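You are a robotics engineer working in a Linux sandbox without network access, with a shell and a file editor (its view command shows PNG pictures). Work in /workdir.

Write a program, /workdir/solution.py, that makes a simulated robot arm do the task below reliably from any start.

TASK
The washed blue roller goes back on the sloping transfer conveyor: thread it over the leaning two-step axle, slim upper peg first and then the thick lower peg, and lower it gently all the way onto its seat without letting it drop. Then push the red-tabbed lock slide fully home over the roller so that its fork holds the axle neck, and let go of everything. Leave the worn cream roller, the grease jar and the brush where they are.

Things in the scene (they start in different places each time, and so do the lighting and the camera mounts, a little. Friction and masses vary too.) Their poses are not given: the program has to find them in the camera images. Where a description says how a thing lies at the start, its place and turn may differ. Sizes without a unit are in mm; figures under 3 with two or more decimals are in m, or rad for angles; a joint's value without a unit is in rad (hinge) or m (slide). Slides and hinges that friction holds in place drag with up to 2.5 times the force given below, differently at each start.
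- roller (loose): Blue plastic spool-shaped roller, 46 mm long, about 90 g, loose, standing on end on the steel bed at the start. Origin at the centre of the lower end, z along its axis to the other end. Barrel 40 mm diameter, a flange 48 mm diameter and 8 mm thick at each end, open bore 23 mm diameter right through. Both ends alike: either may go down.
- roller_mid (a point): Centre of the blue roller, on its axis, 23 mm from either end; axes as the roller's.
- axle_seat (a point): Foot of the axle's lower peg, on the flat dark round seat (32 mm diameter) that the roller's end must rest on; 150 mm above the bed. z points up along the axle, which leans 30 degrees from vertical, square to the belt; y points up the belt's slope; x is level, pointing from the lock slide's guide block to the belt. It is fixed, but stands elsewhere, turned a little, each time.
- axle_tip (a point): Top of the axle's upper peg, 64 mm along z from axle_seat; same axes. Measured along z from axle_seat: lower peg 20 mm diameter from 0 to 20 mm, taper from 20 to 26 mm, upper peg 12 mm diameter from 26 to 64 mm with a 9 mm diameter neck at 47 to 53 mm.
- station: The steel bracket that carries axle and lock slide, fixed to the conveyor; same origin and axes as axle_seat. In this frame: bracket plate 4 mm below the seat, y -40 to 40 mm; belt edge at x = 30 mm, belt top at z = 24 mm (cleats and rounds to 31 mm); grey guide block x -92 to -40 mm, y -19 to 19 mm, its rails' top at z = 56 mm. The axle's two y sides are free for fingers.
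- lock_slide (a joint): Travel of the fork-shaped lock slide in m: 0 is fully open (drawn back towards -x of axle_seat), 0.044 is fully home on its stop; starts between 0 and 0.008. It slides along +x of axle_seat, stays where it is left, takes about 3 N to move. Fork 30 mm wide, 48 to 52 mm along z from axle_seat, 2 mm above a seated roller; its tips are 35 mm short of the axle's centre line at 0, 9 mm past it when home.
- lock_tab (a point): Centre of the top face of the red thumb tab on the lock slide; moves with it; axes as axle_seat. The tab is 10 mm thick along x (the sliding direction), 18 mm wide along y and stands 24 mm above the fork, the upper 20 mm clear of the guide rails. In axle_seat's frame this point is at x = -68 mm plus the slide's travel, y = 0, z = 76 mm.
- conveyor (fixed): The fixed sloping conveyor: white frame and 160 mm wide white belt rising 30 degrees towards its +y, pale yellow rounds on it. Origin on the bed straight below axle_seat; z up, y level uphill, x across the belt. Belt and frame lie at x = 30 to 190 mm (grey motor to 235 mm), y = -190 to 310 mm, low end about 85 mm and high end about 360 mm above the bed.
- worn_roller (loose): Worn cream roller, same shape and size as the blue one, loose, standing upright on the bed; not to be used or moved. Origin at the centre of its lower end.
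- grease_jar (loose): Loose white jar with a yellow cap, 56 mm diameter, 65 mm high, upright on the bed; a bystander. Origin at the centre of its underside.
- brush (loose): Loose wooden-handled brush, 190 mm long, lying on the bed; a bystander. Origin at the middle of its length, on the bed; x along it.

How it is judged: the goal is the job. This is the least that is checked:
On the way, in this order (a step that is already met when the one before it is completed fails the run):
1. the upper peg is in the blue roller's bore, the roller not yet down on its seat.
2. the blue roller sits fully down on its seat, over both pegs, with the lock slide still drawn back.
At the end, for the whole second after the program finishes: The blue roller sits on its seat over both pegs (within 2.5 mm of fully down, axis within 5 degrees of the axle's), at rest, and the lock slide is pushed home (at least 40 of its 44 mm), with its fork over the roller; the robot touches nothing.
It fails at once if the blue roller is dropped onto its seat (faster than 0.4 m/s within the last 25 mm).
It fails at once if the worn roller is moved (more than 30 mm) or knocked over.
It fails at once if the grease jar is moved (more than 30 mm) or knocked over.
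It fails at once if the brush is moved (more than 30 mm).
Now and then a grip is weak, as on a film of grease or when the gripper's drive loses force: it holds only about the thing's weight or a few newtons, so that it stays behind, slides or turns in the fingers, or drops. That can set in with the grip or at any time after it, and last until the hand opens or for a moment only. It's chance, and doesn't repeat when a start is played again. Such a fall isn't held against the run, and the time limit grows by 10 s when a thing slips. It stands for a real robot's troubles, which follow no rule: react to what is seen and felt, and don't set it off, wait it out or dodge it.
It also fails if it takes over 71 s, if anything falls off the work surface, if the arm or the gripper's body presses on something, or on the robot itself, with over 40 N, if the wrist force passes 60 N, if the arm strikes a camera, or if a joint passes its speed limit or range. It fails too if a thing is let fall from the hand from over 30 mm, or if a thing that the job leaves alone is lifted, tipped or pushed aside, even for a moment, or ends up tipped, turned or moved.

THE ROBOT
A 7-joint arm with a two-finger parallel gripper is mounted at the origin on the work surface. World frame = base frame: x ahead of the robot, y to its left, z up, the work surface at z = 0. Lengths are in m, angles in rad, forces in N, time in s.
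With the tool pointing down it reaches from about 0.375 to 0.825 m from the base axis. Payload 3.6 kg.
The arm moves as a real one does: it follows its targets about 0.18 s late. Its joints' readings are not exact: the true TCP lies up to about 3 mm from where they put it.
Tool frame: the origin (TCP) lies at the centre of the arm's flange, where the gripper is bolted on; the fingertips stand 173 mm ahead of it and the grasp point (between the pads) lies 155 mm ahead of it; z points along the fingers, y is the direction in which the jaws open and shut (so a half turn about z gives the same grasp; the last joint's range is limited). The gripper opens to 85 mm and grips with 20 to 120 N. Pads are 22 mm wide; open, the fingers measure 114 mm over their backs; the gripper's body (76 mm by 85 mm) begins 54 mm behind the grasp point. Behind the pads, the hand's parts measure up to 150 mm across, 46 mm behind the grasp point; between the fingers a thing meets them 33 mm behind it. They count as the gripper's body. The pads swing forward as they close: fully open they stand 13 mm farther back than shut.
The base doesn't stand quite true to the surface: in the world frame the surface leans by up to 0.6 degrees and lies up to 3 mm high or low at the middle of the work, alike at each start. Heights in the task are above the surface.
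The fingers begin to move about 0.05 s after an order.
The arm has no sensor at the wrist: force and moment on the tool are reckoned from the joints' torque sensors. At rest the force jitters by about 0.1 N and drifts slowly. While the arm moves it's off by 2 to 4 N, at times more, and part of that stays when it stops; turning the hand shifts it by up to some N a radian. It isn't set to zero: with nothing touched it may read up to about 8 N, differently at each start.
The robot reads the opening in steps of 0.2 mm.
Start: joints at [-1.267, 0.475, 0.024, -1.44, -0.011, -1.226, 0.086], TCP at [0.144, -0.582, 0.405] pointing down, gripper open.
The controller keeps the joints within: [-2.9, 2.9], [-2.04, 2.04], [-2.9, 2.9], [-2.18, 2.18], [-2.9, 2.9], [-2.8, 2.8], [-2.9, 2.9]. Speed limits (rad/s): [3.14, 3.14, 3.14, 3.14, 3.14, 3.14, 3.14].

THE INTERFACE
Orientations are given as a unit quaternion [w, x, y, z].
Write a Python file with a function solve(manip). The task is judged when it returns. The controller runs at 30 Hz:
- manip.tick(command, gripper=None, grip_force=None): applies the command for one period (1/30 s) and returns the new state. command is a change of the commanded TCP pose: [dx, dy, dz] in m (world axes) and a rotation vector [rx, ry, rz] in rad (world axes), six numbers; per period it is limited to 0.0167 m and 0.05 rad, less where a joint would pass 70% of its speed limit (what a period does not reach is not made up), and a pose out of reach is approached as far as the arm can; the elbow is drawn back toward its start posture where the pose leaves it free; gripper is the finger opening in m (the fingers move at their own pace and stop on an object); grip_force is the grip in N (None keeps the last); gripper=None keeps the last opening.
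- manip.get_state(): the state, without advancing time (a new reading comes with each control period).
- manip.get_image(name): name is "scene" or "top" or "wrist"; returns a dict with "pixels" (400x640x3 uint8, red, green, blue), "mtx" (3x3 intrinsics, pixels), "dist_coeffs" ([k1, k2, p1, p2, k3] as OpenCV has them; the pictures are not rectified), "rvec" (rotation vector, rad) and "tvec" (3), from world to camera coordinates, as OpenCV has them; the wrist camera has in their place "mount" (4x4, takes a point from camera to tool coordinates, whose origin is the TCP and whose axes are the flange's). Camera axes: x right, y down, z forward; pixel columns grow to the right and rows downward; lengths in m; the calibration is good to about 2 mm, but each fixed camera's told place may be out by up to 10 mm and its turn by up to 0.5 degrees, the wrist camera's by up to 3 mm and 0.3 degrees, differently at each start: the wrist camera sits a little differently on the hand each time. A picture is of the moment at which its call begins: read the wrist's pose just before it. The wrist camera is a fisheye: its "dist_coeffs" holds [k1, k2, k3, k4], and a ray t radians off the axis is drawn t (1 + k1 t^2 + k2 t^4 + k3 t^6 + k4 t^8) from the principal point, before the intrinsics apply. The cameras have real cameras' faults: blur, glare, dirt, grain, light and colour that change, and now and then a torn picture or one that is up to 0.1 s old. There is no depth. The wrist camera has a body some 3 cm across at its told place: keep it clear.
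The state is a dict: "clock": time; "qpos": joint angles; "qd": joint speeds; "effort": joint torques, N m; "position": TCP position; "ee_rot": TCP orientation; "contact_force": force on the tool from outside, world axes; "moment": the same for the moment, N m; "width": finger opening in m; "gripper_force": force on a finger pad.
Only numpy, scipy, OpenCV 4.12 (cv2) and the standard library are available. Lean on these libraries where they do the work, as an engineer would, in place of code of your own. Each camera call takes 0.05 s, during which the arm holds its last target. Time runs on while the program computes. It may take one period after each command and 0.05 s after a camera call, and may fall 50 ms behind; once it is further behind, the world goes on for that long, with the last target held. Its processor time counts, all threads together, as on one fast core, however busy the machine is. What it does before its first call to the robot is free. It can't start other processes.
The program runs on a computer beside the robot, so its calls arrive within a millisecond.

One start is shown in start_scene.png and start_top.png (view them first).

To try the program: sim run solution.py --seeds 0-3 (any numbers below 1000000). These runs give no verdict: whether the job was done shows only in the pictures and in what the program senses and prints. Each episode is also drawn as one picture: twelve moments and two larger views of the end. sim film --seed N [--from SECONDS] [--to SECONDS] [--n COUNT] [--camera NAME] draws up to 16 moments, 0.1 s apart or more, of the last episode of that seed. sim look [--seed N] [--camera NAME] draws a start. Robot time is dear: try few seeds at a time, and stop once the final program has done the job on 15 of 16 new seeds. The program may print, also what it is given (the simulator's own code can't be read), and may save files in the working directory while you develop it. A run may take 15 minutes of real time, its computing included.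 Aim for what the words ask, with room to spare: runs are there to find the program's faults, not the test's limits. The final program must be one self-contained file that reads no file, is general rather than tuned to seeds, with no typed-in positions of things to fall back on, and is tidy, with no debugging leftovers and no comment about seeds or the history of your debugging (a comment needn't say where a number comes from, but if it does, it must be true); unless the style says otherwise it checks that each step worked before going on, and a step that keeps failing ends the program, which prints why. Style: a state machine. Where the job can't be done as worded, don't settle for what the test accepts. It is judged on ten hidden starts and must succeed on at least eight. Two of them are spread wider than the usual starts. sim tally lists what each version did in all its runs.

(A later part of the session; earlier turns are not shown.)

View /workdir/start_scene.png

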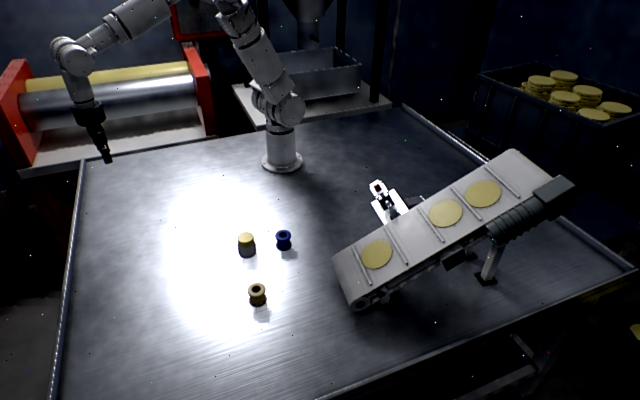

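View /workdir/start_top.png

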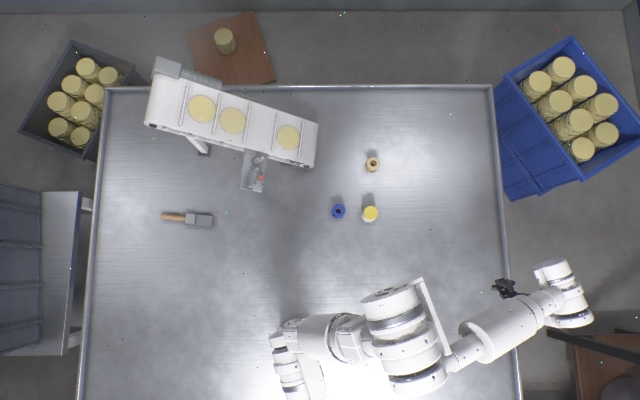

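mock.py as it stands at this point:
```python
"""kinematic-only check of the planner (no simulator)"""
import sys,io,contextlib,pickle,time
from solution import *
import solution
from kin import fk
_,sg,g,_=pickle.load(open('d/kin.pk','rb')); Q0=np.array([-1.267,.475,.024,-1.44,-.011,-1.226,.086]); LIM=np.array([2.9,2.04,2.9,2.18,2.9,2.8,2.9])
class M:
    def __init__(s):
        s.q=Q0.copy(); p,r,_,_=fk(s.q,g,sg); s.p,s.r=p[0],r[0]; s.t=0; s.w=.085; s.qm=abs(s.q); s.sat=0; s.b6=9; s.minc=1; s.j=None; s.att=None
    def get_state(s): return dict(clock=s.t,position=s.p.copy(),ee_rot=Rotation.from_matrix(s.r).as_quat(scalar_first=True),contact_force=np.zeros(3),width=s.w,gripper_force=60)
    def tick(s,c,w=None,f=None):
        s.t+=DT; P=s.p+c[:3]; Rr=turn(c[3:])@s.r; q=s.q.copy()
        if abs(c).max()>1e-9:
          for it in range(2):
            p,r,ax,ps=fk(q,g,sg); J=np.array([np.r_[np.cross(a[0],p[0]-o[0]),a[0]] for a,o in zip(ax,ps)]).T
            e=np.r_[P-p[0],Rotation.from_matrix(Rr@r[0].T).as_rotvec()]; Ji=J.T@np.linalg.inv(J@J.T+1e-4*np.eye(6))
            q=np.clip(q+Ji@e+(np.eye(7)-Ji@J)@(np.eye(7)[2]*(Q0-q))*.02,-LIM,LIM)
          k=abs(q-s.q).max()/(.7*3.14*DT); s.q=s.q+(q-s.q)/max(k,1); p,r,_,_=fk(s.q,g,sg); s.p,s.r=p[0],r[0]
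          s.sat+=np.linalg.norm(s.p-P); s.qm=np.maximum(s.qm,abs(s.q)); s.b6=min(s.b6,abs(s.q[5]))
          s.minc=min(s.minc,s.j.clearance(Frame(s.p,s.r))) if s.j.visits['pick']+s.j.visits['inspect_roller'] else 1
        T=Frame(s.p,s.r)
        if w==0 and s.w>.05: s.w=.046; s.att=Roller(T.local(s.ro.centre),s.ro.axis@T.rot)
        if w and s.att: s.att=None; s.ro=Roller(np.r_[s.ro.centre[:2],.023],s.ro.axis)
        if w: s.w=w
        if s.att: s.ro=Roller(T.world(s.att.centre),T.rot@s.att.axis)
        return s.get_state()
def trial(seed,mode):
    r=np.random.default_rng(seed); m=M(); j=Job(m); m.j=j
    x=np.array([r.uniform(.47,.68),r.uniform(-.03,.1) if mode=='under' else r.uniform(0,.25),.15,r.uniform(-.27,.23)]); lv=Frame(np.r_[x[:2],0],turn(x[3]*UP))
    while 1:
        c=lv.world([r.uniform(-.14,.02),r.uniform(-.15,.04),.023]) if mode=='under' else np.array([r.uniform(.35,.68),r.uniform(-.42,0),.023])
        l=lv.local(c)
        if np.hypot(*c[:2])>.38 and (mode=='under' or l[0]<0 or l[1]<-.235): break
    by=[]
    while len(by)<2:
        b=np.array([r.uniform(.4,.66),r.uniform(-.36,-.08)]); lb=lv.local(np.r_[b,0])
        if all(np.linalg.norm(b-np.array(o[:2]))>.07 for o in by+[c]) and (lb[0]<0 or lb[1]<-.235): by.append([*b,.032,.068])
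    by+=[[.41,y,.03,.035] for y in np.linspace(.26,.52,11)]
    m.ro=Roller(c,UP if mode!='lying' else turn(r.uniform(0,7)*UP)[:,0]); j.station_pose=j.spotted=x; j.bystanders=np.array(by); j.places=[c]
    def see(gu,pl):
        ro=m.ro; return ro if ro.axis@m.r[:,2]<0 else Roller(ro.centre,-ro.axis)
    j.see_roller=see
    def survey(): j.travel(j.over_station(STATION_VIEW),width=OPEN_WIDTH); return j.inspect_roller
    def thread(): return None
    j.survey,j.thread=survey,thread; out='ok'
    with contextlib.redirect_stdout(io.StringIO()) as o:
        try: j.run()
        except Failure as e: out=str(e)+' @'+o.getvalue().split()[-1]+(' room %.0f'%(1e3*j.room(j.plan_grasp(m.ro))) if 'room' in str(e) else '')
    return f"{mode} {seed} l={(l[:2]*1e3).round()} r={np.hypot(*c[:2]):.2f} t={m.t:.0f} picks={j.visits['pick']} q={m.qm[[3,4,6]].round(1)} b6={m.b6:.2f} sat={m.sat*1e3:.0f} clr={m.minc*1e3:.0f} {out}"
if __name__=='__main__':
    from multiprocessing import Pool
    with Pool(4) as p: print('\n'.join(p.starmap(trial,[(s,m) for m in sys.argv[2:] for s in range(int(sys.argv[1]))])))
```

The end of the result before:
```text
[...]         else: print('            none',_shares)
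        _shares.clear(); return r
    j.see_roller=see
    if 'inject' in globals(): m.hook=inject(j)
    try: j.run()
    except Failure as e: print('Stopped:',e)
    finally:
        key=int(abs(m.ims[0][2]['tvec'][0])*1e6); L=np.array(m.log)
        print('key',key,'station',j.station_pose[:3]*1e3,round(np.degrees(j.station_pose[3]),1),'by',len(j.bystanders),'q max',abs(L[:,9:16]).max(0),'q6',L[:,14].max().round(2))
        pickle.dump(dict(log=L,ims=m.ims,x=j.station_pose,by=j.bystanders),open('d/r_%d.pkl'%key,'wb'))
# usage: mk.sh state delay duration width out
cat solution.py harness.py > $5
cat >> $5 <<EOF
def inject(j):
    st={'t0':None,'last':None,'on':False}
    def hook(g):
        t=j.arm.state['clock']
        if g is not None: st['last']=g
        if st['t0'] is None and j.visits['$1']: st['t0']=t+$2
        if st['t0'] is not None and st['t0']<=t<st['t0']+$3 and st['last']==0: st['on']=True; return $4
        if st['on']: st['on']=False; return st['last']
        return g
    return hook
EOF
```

```bash
cd /workdir && python3 - <<'E'
s=open('mock.py').read()
s=s.replace("    j.survey,j.thread=survey,thread; out='ok'","    def find_roller(): raise Failure('find:'+j.trouble)\n    j.find_roller=find_roller\n    j.survey,j.thread=survey,thread; out='ok'")
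open('mock.py','w').write(s)
E
time OMP_NUM_THREADS=1 python3 mock.py 48 under lying free > o.txt; for m in free under lying; do grep "^$m" o.txt | grep -c ' ok$'; done; grep -v ' ok$' o.txt
```

```bash
cd /workdir && cat solution.py harness.py > dev.py; sim run dev.py --seeds 142
```

```text
46
40
29
under 1 l=[ 12. -91.] r=0.57 t=5 picks=1 q=[1.9 0.5 1.1] b6=0.70 sat=0 clr=19 there is no room for the hand at the roller @pick room -22
under 24 l=[-59. -43.] r=0.48 t=10 picks=1 q=[1.8 0.6 0.8] b6=1.08 sat=0 clr=1 there is no free path to [0.435 0.219 0.182] @set_down
under 29 l=[ -98. -125.] r=0.39 t=12 picks=1 q=[2.2 0.5 0.4] b6=0.46 sat=120 clr=-2 the arm cannot reach [ 0.382 -0.089  0.191] @pick
under 34 l=[-36. -58.] r=0.43 t=10 picks=1 q=[2.2 0.7 1.8] b6=0.49 sat=80 clr=-8 the arm cannot reach [ 0.376 -0.03   0.239] @pick
under 35 l=[  11. -132.] r=0.59 t=4 picks=1 q=[2.  0.4 0.5] b6=0.66 sat=0 clr=19 there is no free path to [ 0.499 -0.111  0.239] @pick
under 43 l=[ -6. -38.] r=0.59 t=3 picks=0 q=[1.7 0.5 0.2] b6=1.19 sat=0 clr=1000 find:there is no room to look at the roller @find_roller room 3
under 44 l=[  15. -119.] r=0.52 t=4 picks=1 q=[2.1 0.5 1. ] b6=0.50 sat=0 clr=9 there is no room for the hand at the roller @pick room -15
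under 45 l=[-10. -53.] r=0.59 t=10 picks=0 q=[2.2 1.8 0.4] b6=0.92 sat=72 clr=6 the arm cannot reach [ 0.397 -0.125  0.179] @inspect_roller
lying 0 l=[  51. -254.] r=0.62 t=6 picks=1 q=[1.8 0.5 1.4] b6=1.00 sat=0 clr=19 there is no room for the hand at the roller @pick room -16
lying 2 l=[-176. -221.] r=0.42 t=5 picks=1 q=[2.1 0.4 0.4] b6=0.78 sat=0 clr=19 there is no room for the hand at the roller @pick room -18
lying 4 l=[-348. -223.] r=0.41 t=6 picks=1 q=[2.1 0.4 0.3] b6=0.78 sat=0 clr=19 there is no room for the hand at the roller @pick room -4
lying 8 l=[ 104. -292.] r=0.61 t=11 picks=1 q=[2.2 0.5 1. ] b6=0.00 sat=165 clr=19 the arm cannot reach [ 0.478 -0.083  0.202] @pick
lying 13 l=[-295. -567.] r=0.58 t=18 picks=1 q=[2.2 0.7 0.9] b6=0.01 sat=115 clr=19 the arm cannot reach [ 0.382 -0.347  0.166] @set_down
lying 14 l=[ -30. -239.] r=0.65 t=5 picks=1 q=[1.7 0.4 0.7] b6=1.05 sat=0 clr=19 there is no room for the hand at the roller @pick room -22
lying 15 l=[-212. -407.] r=0.41 t=10 picks=1 q=[2.2 1.  2.3] b6=0.53 sat=146 clr=19 the arm cannot reach [ 0.25  -0.25   0.202] @pick
lying 22 l=[  80. -266.] r=0.61 t=6 picks=1 q=[1.9 0.5 1.3] b6=0.96 sat=0 clr=19 there is no room for the hand at the roller @pick room -16
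lying 23 l=[-161. -346.] r=0.41 t=5 picks=1 q=[2.1 0.5 0.1] b6=0.78 sat=0 clr=17 there is no room for the hand at the roller @pick room -27
lying 24 l=[ -27. -284.] r=0.55 t=5 picks=1 q=[1.9 0.5 0.3] b6=0.91 sat=0 clr=19 there is no room for the hand at the roller @pick room -22
lying 27 l=[-134. -138.] r=0.46 t=5 picks=1 q=[2.  0.5 0.1] b6=0.81 sat=0 clr=18 there is no room for the hand at the roller @pick room -41
lying 29 l=[ -38. -493.] r=0.57 t=17 picks=1 q=[2.2 0.8 1.5] b6=0.01 sat=54 clr=19 the arm cannot reach [ 0.303 -0.402  0.166] @set_down
lying 31 l=[-163. -142.] r=0.52 t=16 picks=1 q=[2.2 0.7 1.6] b6=0.01 sat=83 clr=13 the arm cannot reach [ 0.434 -0.224  0.166] @set_down
lying 33 l=[-185. -286.] r=0.47 t=5 picks=1 q=[1.9 0.4 0.3] b6=0.83 sat=0 clr=19 there is no free path to [ 0.533 -0.264  0.202] @pick
lying 36 l=[ -65. -225.] r=0.50 t=5 picks=1 q=[1.9 0.4 0.4] b6=0.86 sat=0 clr=19 there is no room for the hand at the roller @pick room -22
lying 38 l=[-21. -89.] r=0.56 t=5 picks=1 q=[2.  1.  1.9] b6=0.62 sat=0 clr=19 there is no free path to [ 0.395 -0.07   0.174] @pick
lying 43 l=[-147. -158.] r=0.44 t=5 picks=1 q=[2.  0.5 0.1] b6=0.79 sat=0 clr=17 there is no room for the hand at the roller @pick room -27
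lying 45 l=[ -10. -339.] r=0.65 t=6 picks=1 q=[1.8 0.5 1.2] b6=1.06 sat=0 clr=19 there is no room for the hand at the roller @pick room -27
lying 46 l=[-98. -61.] r=0.56 t=20 picks=1 q=[2.2 1.5 0.9] b6=0.03 sat=200 clr=-48 the arm cannot reach [ 0.402 -0.107  0.165] @set_down
free 40 l=[-309. -247.] r=0.39 t=10 picks=1 q=[2.2 0.4 0.2] b6=0.47 sat=65 clr=19 the arm cannot reach [ 0.37  -0.13   0.191] @pick
free 47 l=[-234. -211.] r=0.38 t=9 picks=1 q=[2.2 0.4 0.1] b6=0.62 sat=42 clr=19 the arm cannot reach [ 0.384 -0.014  0.246] @pick

real	0m49.840s
user	3m4.282s
sys	0m0.201s
```

```text
seed 142: ran (11.67 s, 0.55 s of it while the program computed)
  peaks (forces smoothed over 0.04 s; joint_speed as a share of its limit): {'wrist_N': 1.24, 'joint_speed': 0.25}
  printed:
      0.0 s  survey
      0.1 s  measure_station
      5.6 s  inspect_roller
                tool [ -1.1   7.7 342.2] 52.6 st [ 11.8 -87.8 -96.5] w 68.0 0 [0.96, 0.98, 0.99, 0.98, 0.37, 0.38, 0.35, 0.21, 0.29, 0.32, 1.0, 0.88]
     10.2 s  pick
    Stopped: there is no room for the hand at the roller
    key 11034 station [557.8  -2.2 152.3] 12.3 by 13 q max [1.3 0.7 0.5 2.1 1.  1.5 0.6] q6 -1.22
seed 142 drawn, picture: /workdir/pics/film_33_142.png
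1 run
```

View /workdir/pics/film_33_142.png

View /workdir/looks/142.png

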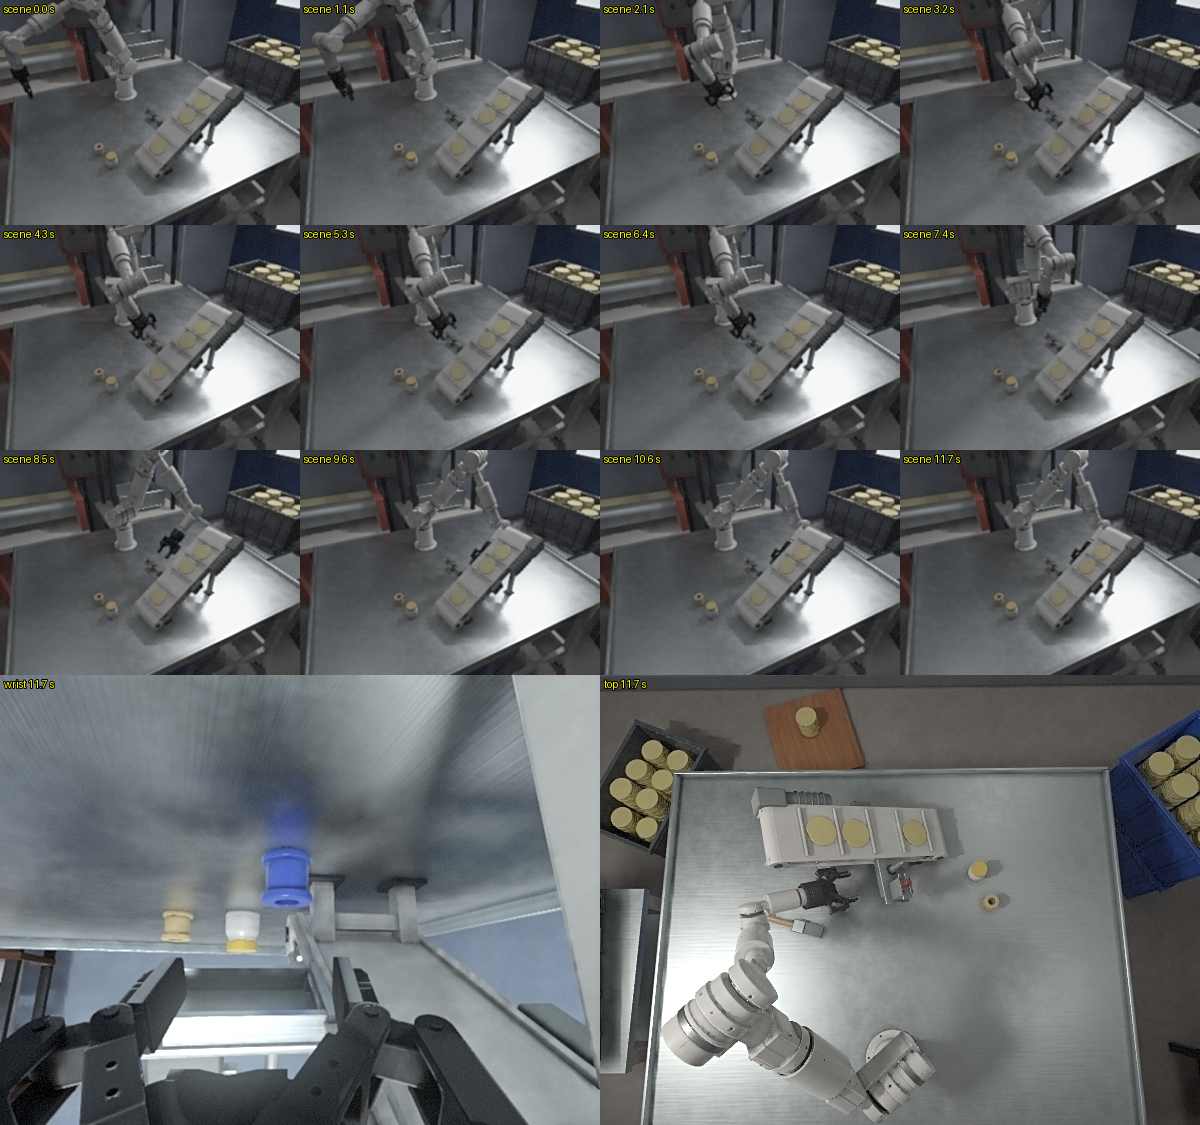

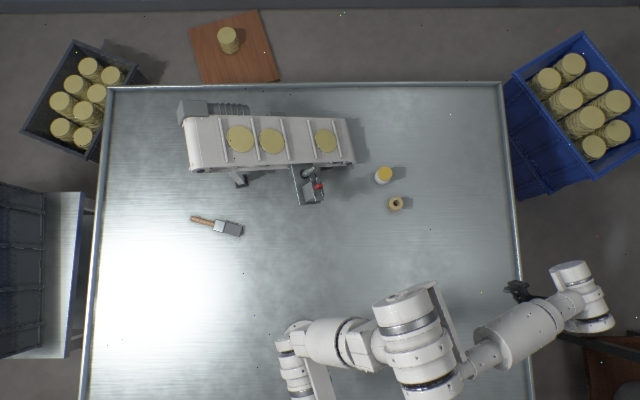

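```bash
cd /workdir && cat > t30.py <<'E'
import pickle
from mock import *
d=pickle.load(open('d/r_11034.pkl','rb'))
m=M(); j=Job(m); m.j=j; j.station_pose=d['x']; j.bystanders=d['by']
c=j.station.world([.0118,-.0878,-.0965]); print(c)
print(d['by'].round(3))
p=j.plan_grasp(Roller(c,UP)); print(j.room(p),p.rot[:,2],arm_strain(p))
res=[]
for lean in range(-75,76,5):
  for yaw in range(0,360,5):
    p=grip_pose(Roller(c,UP),turn(np.radians(yaw)*UP)@turn([0,np.radians(lean),0])@DOWN)
    res.append((round(j.room(p)*1e3,1),lean,yaw,round(arm_strain(backed_off(p,.05)),3),np.round(posture(p),2),round(p.world(HAND[:,:3])[:,2].__sub__(HAND[:,3]).min()*1e3)))
res.sort(key=lambda r:-r[0])
for r in res[:25]: print(r)
for L in (58,60,65): print([r for r in res if abs(r[1])<=L][:3])
E
python3 t30.py
```

```text
[ 0.57523712 -0.02681188  0.02480117]
[[ 0.582 -0.288  0.032  0.068]
 [ 0.473 -0.318  0.032  0.068]
 [ 0.385  0.226  0.03   0.035]
 [ 0.392  0.251  0.03   0.035]
 [ 0.399  0.276  0.03   0.035]
 [ 0.406  0.301  0.03   0.035]
 [ 0.413  0.326  0.03   0.035]
 [ 0.42   0.351  0.03   0.035]
 [ 0.427  0.376  0.03   0.035]
 [ 0.434  0.401  0.03   0.035]
 [ 0.441  0.426  0.03   0.035]
 [ 0.448  0.451  0.03   0.035]
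 [ 0.455  0.477  0.03   0.035]]
-0.007231263206772575 [ 0.64964253  0.54511481 -0.52991926] 0.0036331910114638082
(np.float64(22.0), 75, 115, np.float64(0.003), array([1.36, 1.41, 0.75, 0.5 ]), -22)
(np.float64(21.0), 75, 120, np.float64(0.003), array([1.42, 1.35, 0.76, 0.47]), -22)
(np.float64(19.6), 75, 125, np.float64(0.003), array([1.49, 1.29, 0.77, 0.45]), -22)
(np.float64(18.0), 75, 130, np.float64(0.035), array([1.56, 1.23, 0.77, 0.43]), -22)
(np.float64(16.0), 75, 135, np.float64(0.076), array([1.63, 1.15, 0.77, 0.4 ]), -22)
(np.float64(14.1), 70, 115, np.float64(0.003), array([1.31, 1.34, 0.77, 0.49]), -10)
(np.float64(13.7), 75, 140, np.float64(0.116), array([1.72, 1.08, 0.76, 0.38]), -22)
(np.float64(13.1), 70, 120, np.float64(0.003), array([1.37, 1.28, 0.78, 0.47]), -10)
(np.float64(11.8), 70, 125, np.float64(0.006), array([1.43, 1.22, 0.79, 0.44]), -10)
(np.float64(11.2), 75, 145, np.float64(0.158), array([1.82, 1.  , 0.75, 0.36]), -22)
(np.float64(10.2), 70, 130, np.float64(0.048), array([1.5 , 1.15, 0.8 , 0.42]), -10)
(np.float64(8.4), 75, 150, np.float64(0.196), array([1.93, 0.92, 0.71, 0.35]), -22)
(np.float64(8.3), 70, 135, np.float64(0.088), array([1.58, 1.08, 0.8 , 0.4 ]), -10)
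(np.float64(6.1), 65, 115, np.float64(0.003), array([1.26, 1.26, 0.79, 0.48]), 3)
(np.float64(6.1), 70, 140, np.float64(0.128), array([1.66, 1.01, 0.8 , 0.38]), -10)
(np.float64(5.4), 75, 155, np.float64(0.232), array([2.07, 0.83, 0.66, 0.33]), -22)
(np.float64(5.1), 65, 120, np.float64(0.003), array([1.32, 1.2 , 0.81, 0.46]), 3)
(np.float64(4.6), 70, 110, np.float64(0.003), array([1.25, 1.39, 0.75, 0.51]), -10)
(np.float64(4.5), 65, 110, np.float64(0.003), array([1.2 , 1.32, 0.77, 0.51]), 3)
(np.float64(4.5), 75, 110, np.float64(0.003), array([1.3 , 1.46, 0.74, 0.52]), -22)
(np.float64(4.1), -75, 30, np.float64(0.095), array([1.81, 1.01, 2.39, 0.42]), 20)
(np.float64(4.1), 75, 210, np.float64(0.074), array([1.81, 1.01, 0.75, 0.42]), -22)
(np.float64(3.9), 65, 125, np.float64(0.015), array([1.38, 1.14, 0.82, 0.44]), 3)
(np.float64(3.6), 70, 145, np.float64(0.168), array([1.76, 0.93, 0.78, 0.36]), -10)
(np.float64(2.3), 65, 130, np.float64(0.056), array([1.45, 1.08, 0.83, 0.41]), 3)
[(np.float64(-9.6), -55, 50, np.float64(0.017), array([1.26, 1.  , 2.24, 0.51]), 30), (np.float64(-9.6), 55, 230, np.float64(0.004), array([1.26, 1.  , 0.9 , 0.51]), 29), (np.float64(-10.8), -55, 45, np.float64(0.016), array([1.32, 0.93, 2.22, 0.49]), 30)]
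[(np.float64(-1.3), 60, 110, np.float64(0.003), array([1.15, 1.24, 0.79, 0.5 ]), 16), (np.float64(-2.2), 60, 115, np.float64(0.003), array([1.21, 1.19, 0.82, 0.48]), 16), (np.float64(-2.3), -60, 45, np.float64(0.018), array([1.38, 1.01, 2.27, 0.48]), 30)]
[(np.float64(6.1), 65, 115, np.float64(0.003), array([1.26, 1.26, 0.79, 0.48]), 3), (np.float64(5.1), 65, 120, np.float64(0.003), array([1.32, 1.2 , 0.81, 0.46]), 3), (np.float64(4.5), 65, 110, np.float64(0.003), array([1.2 , 1.32, 0.77, 0.51]), 3)]
```

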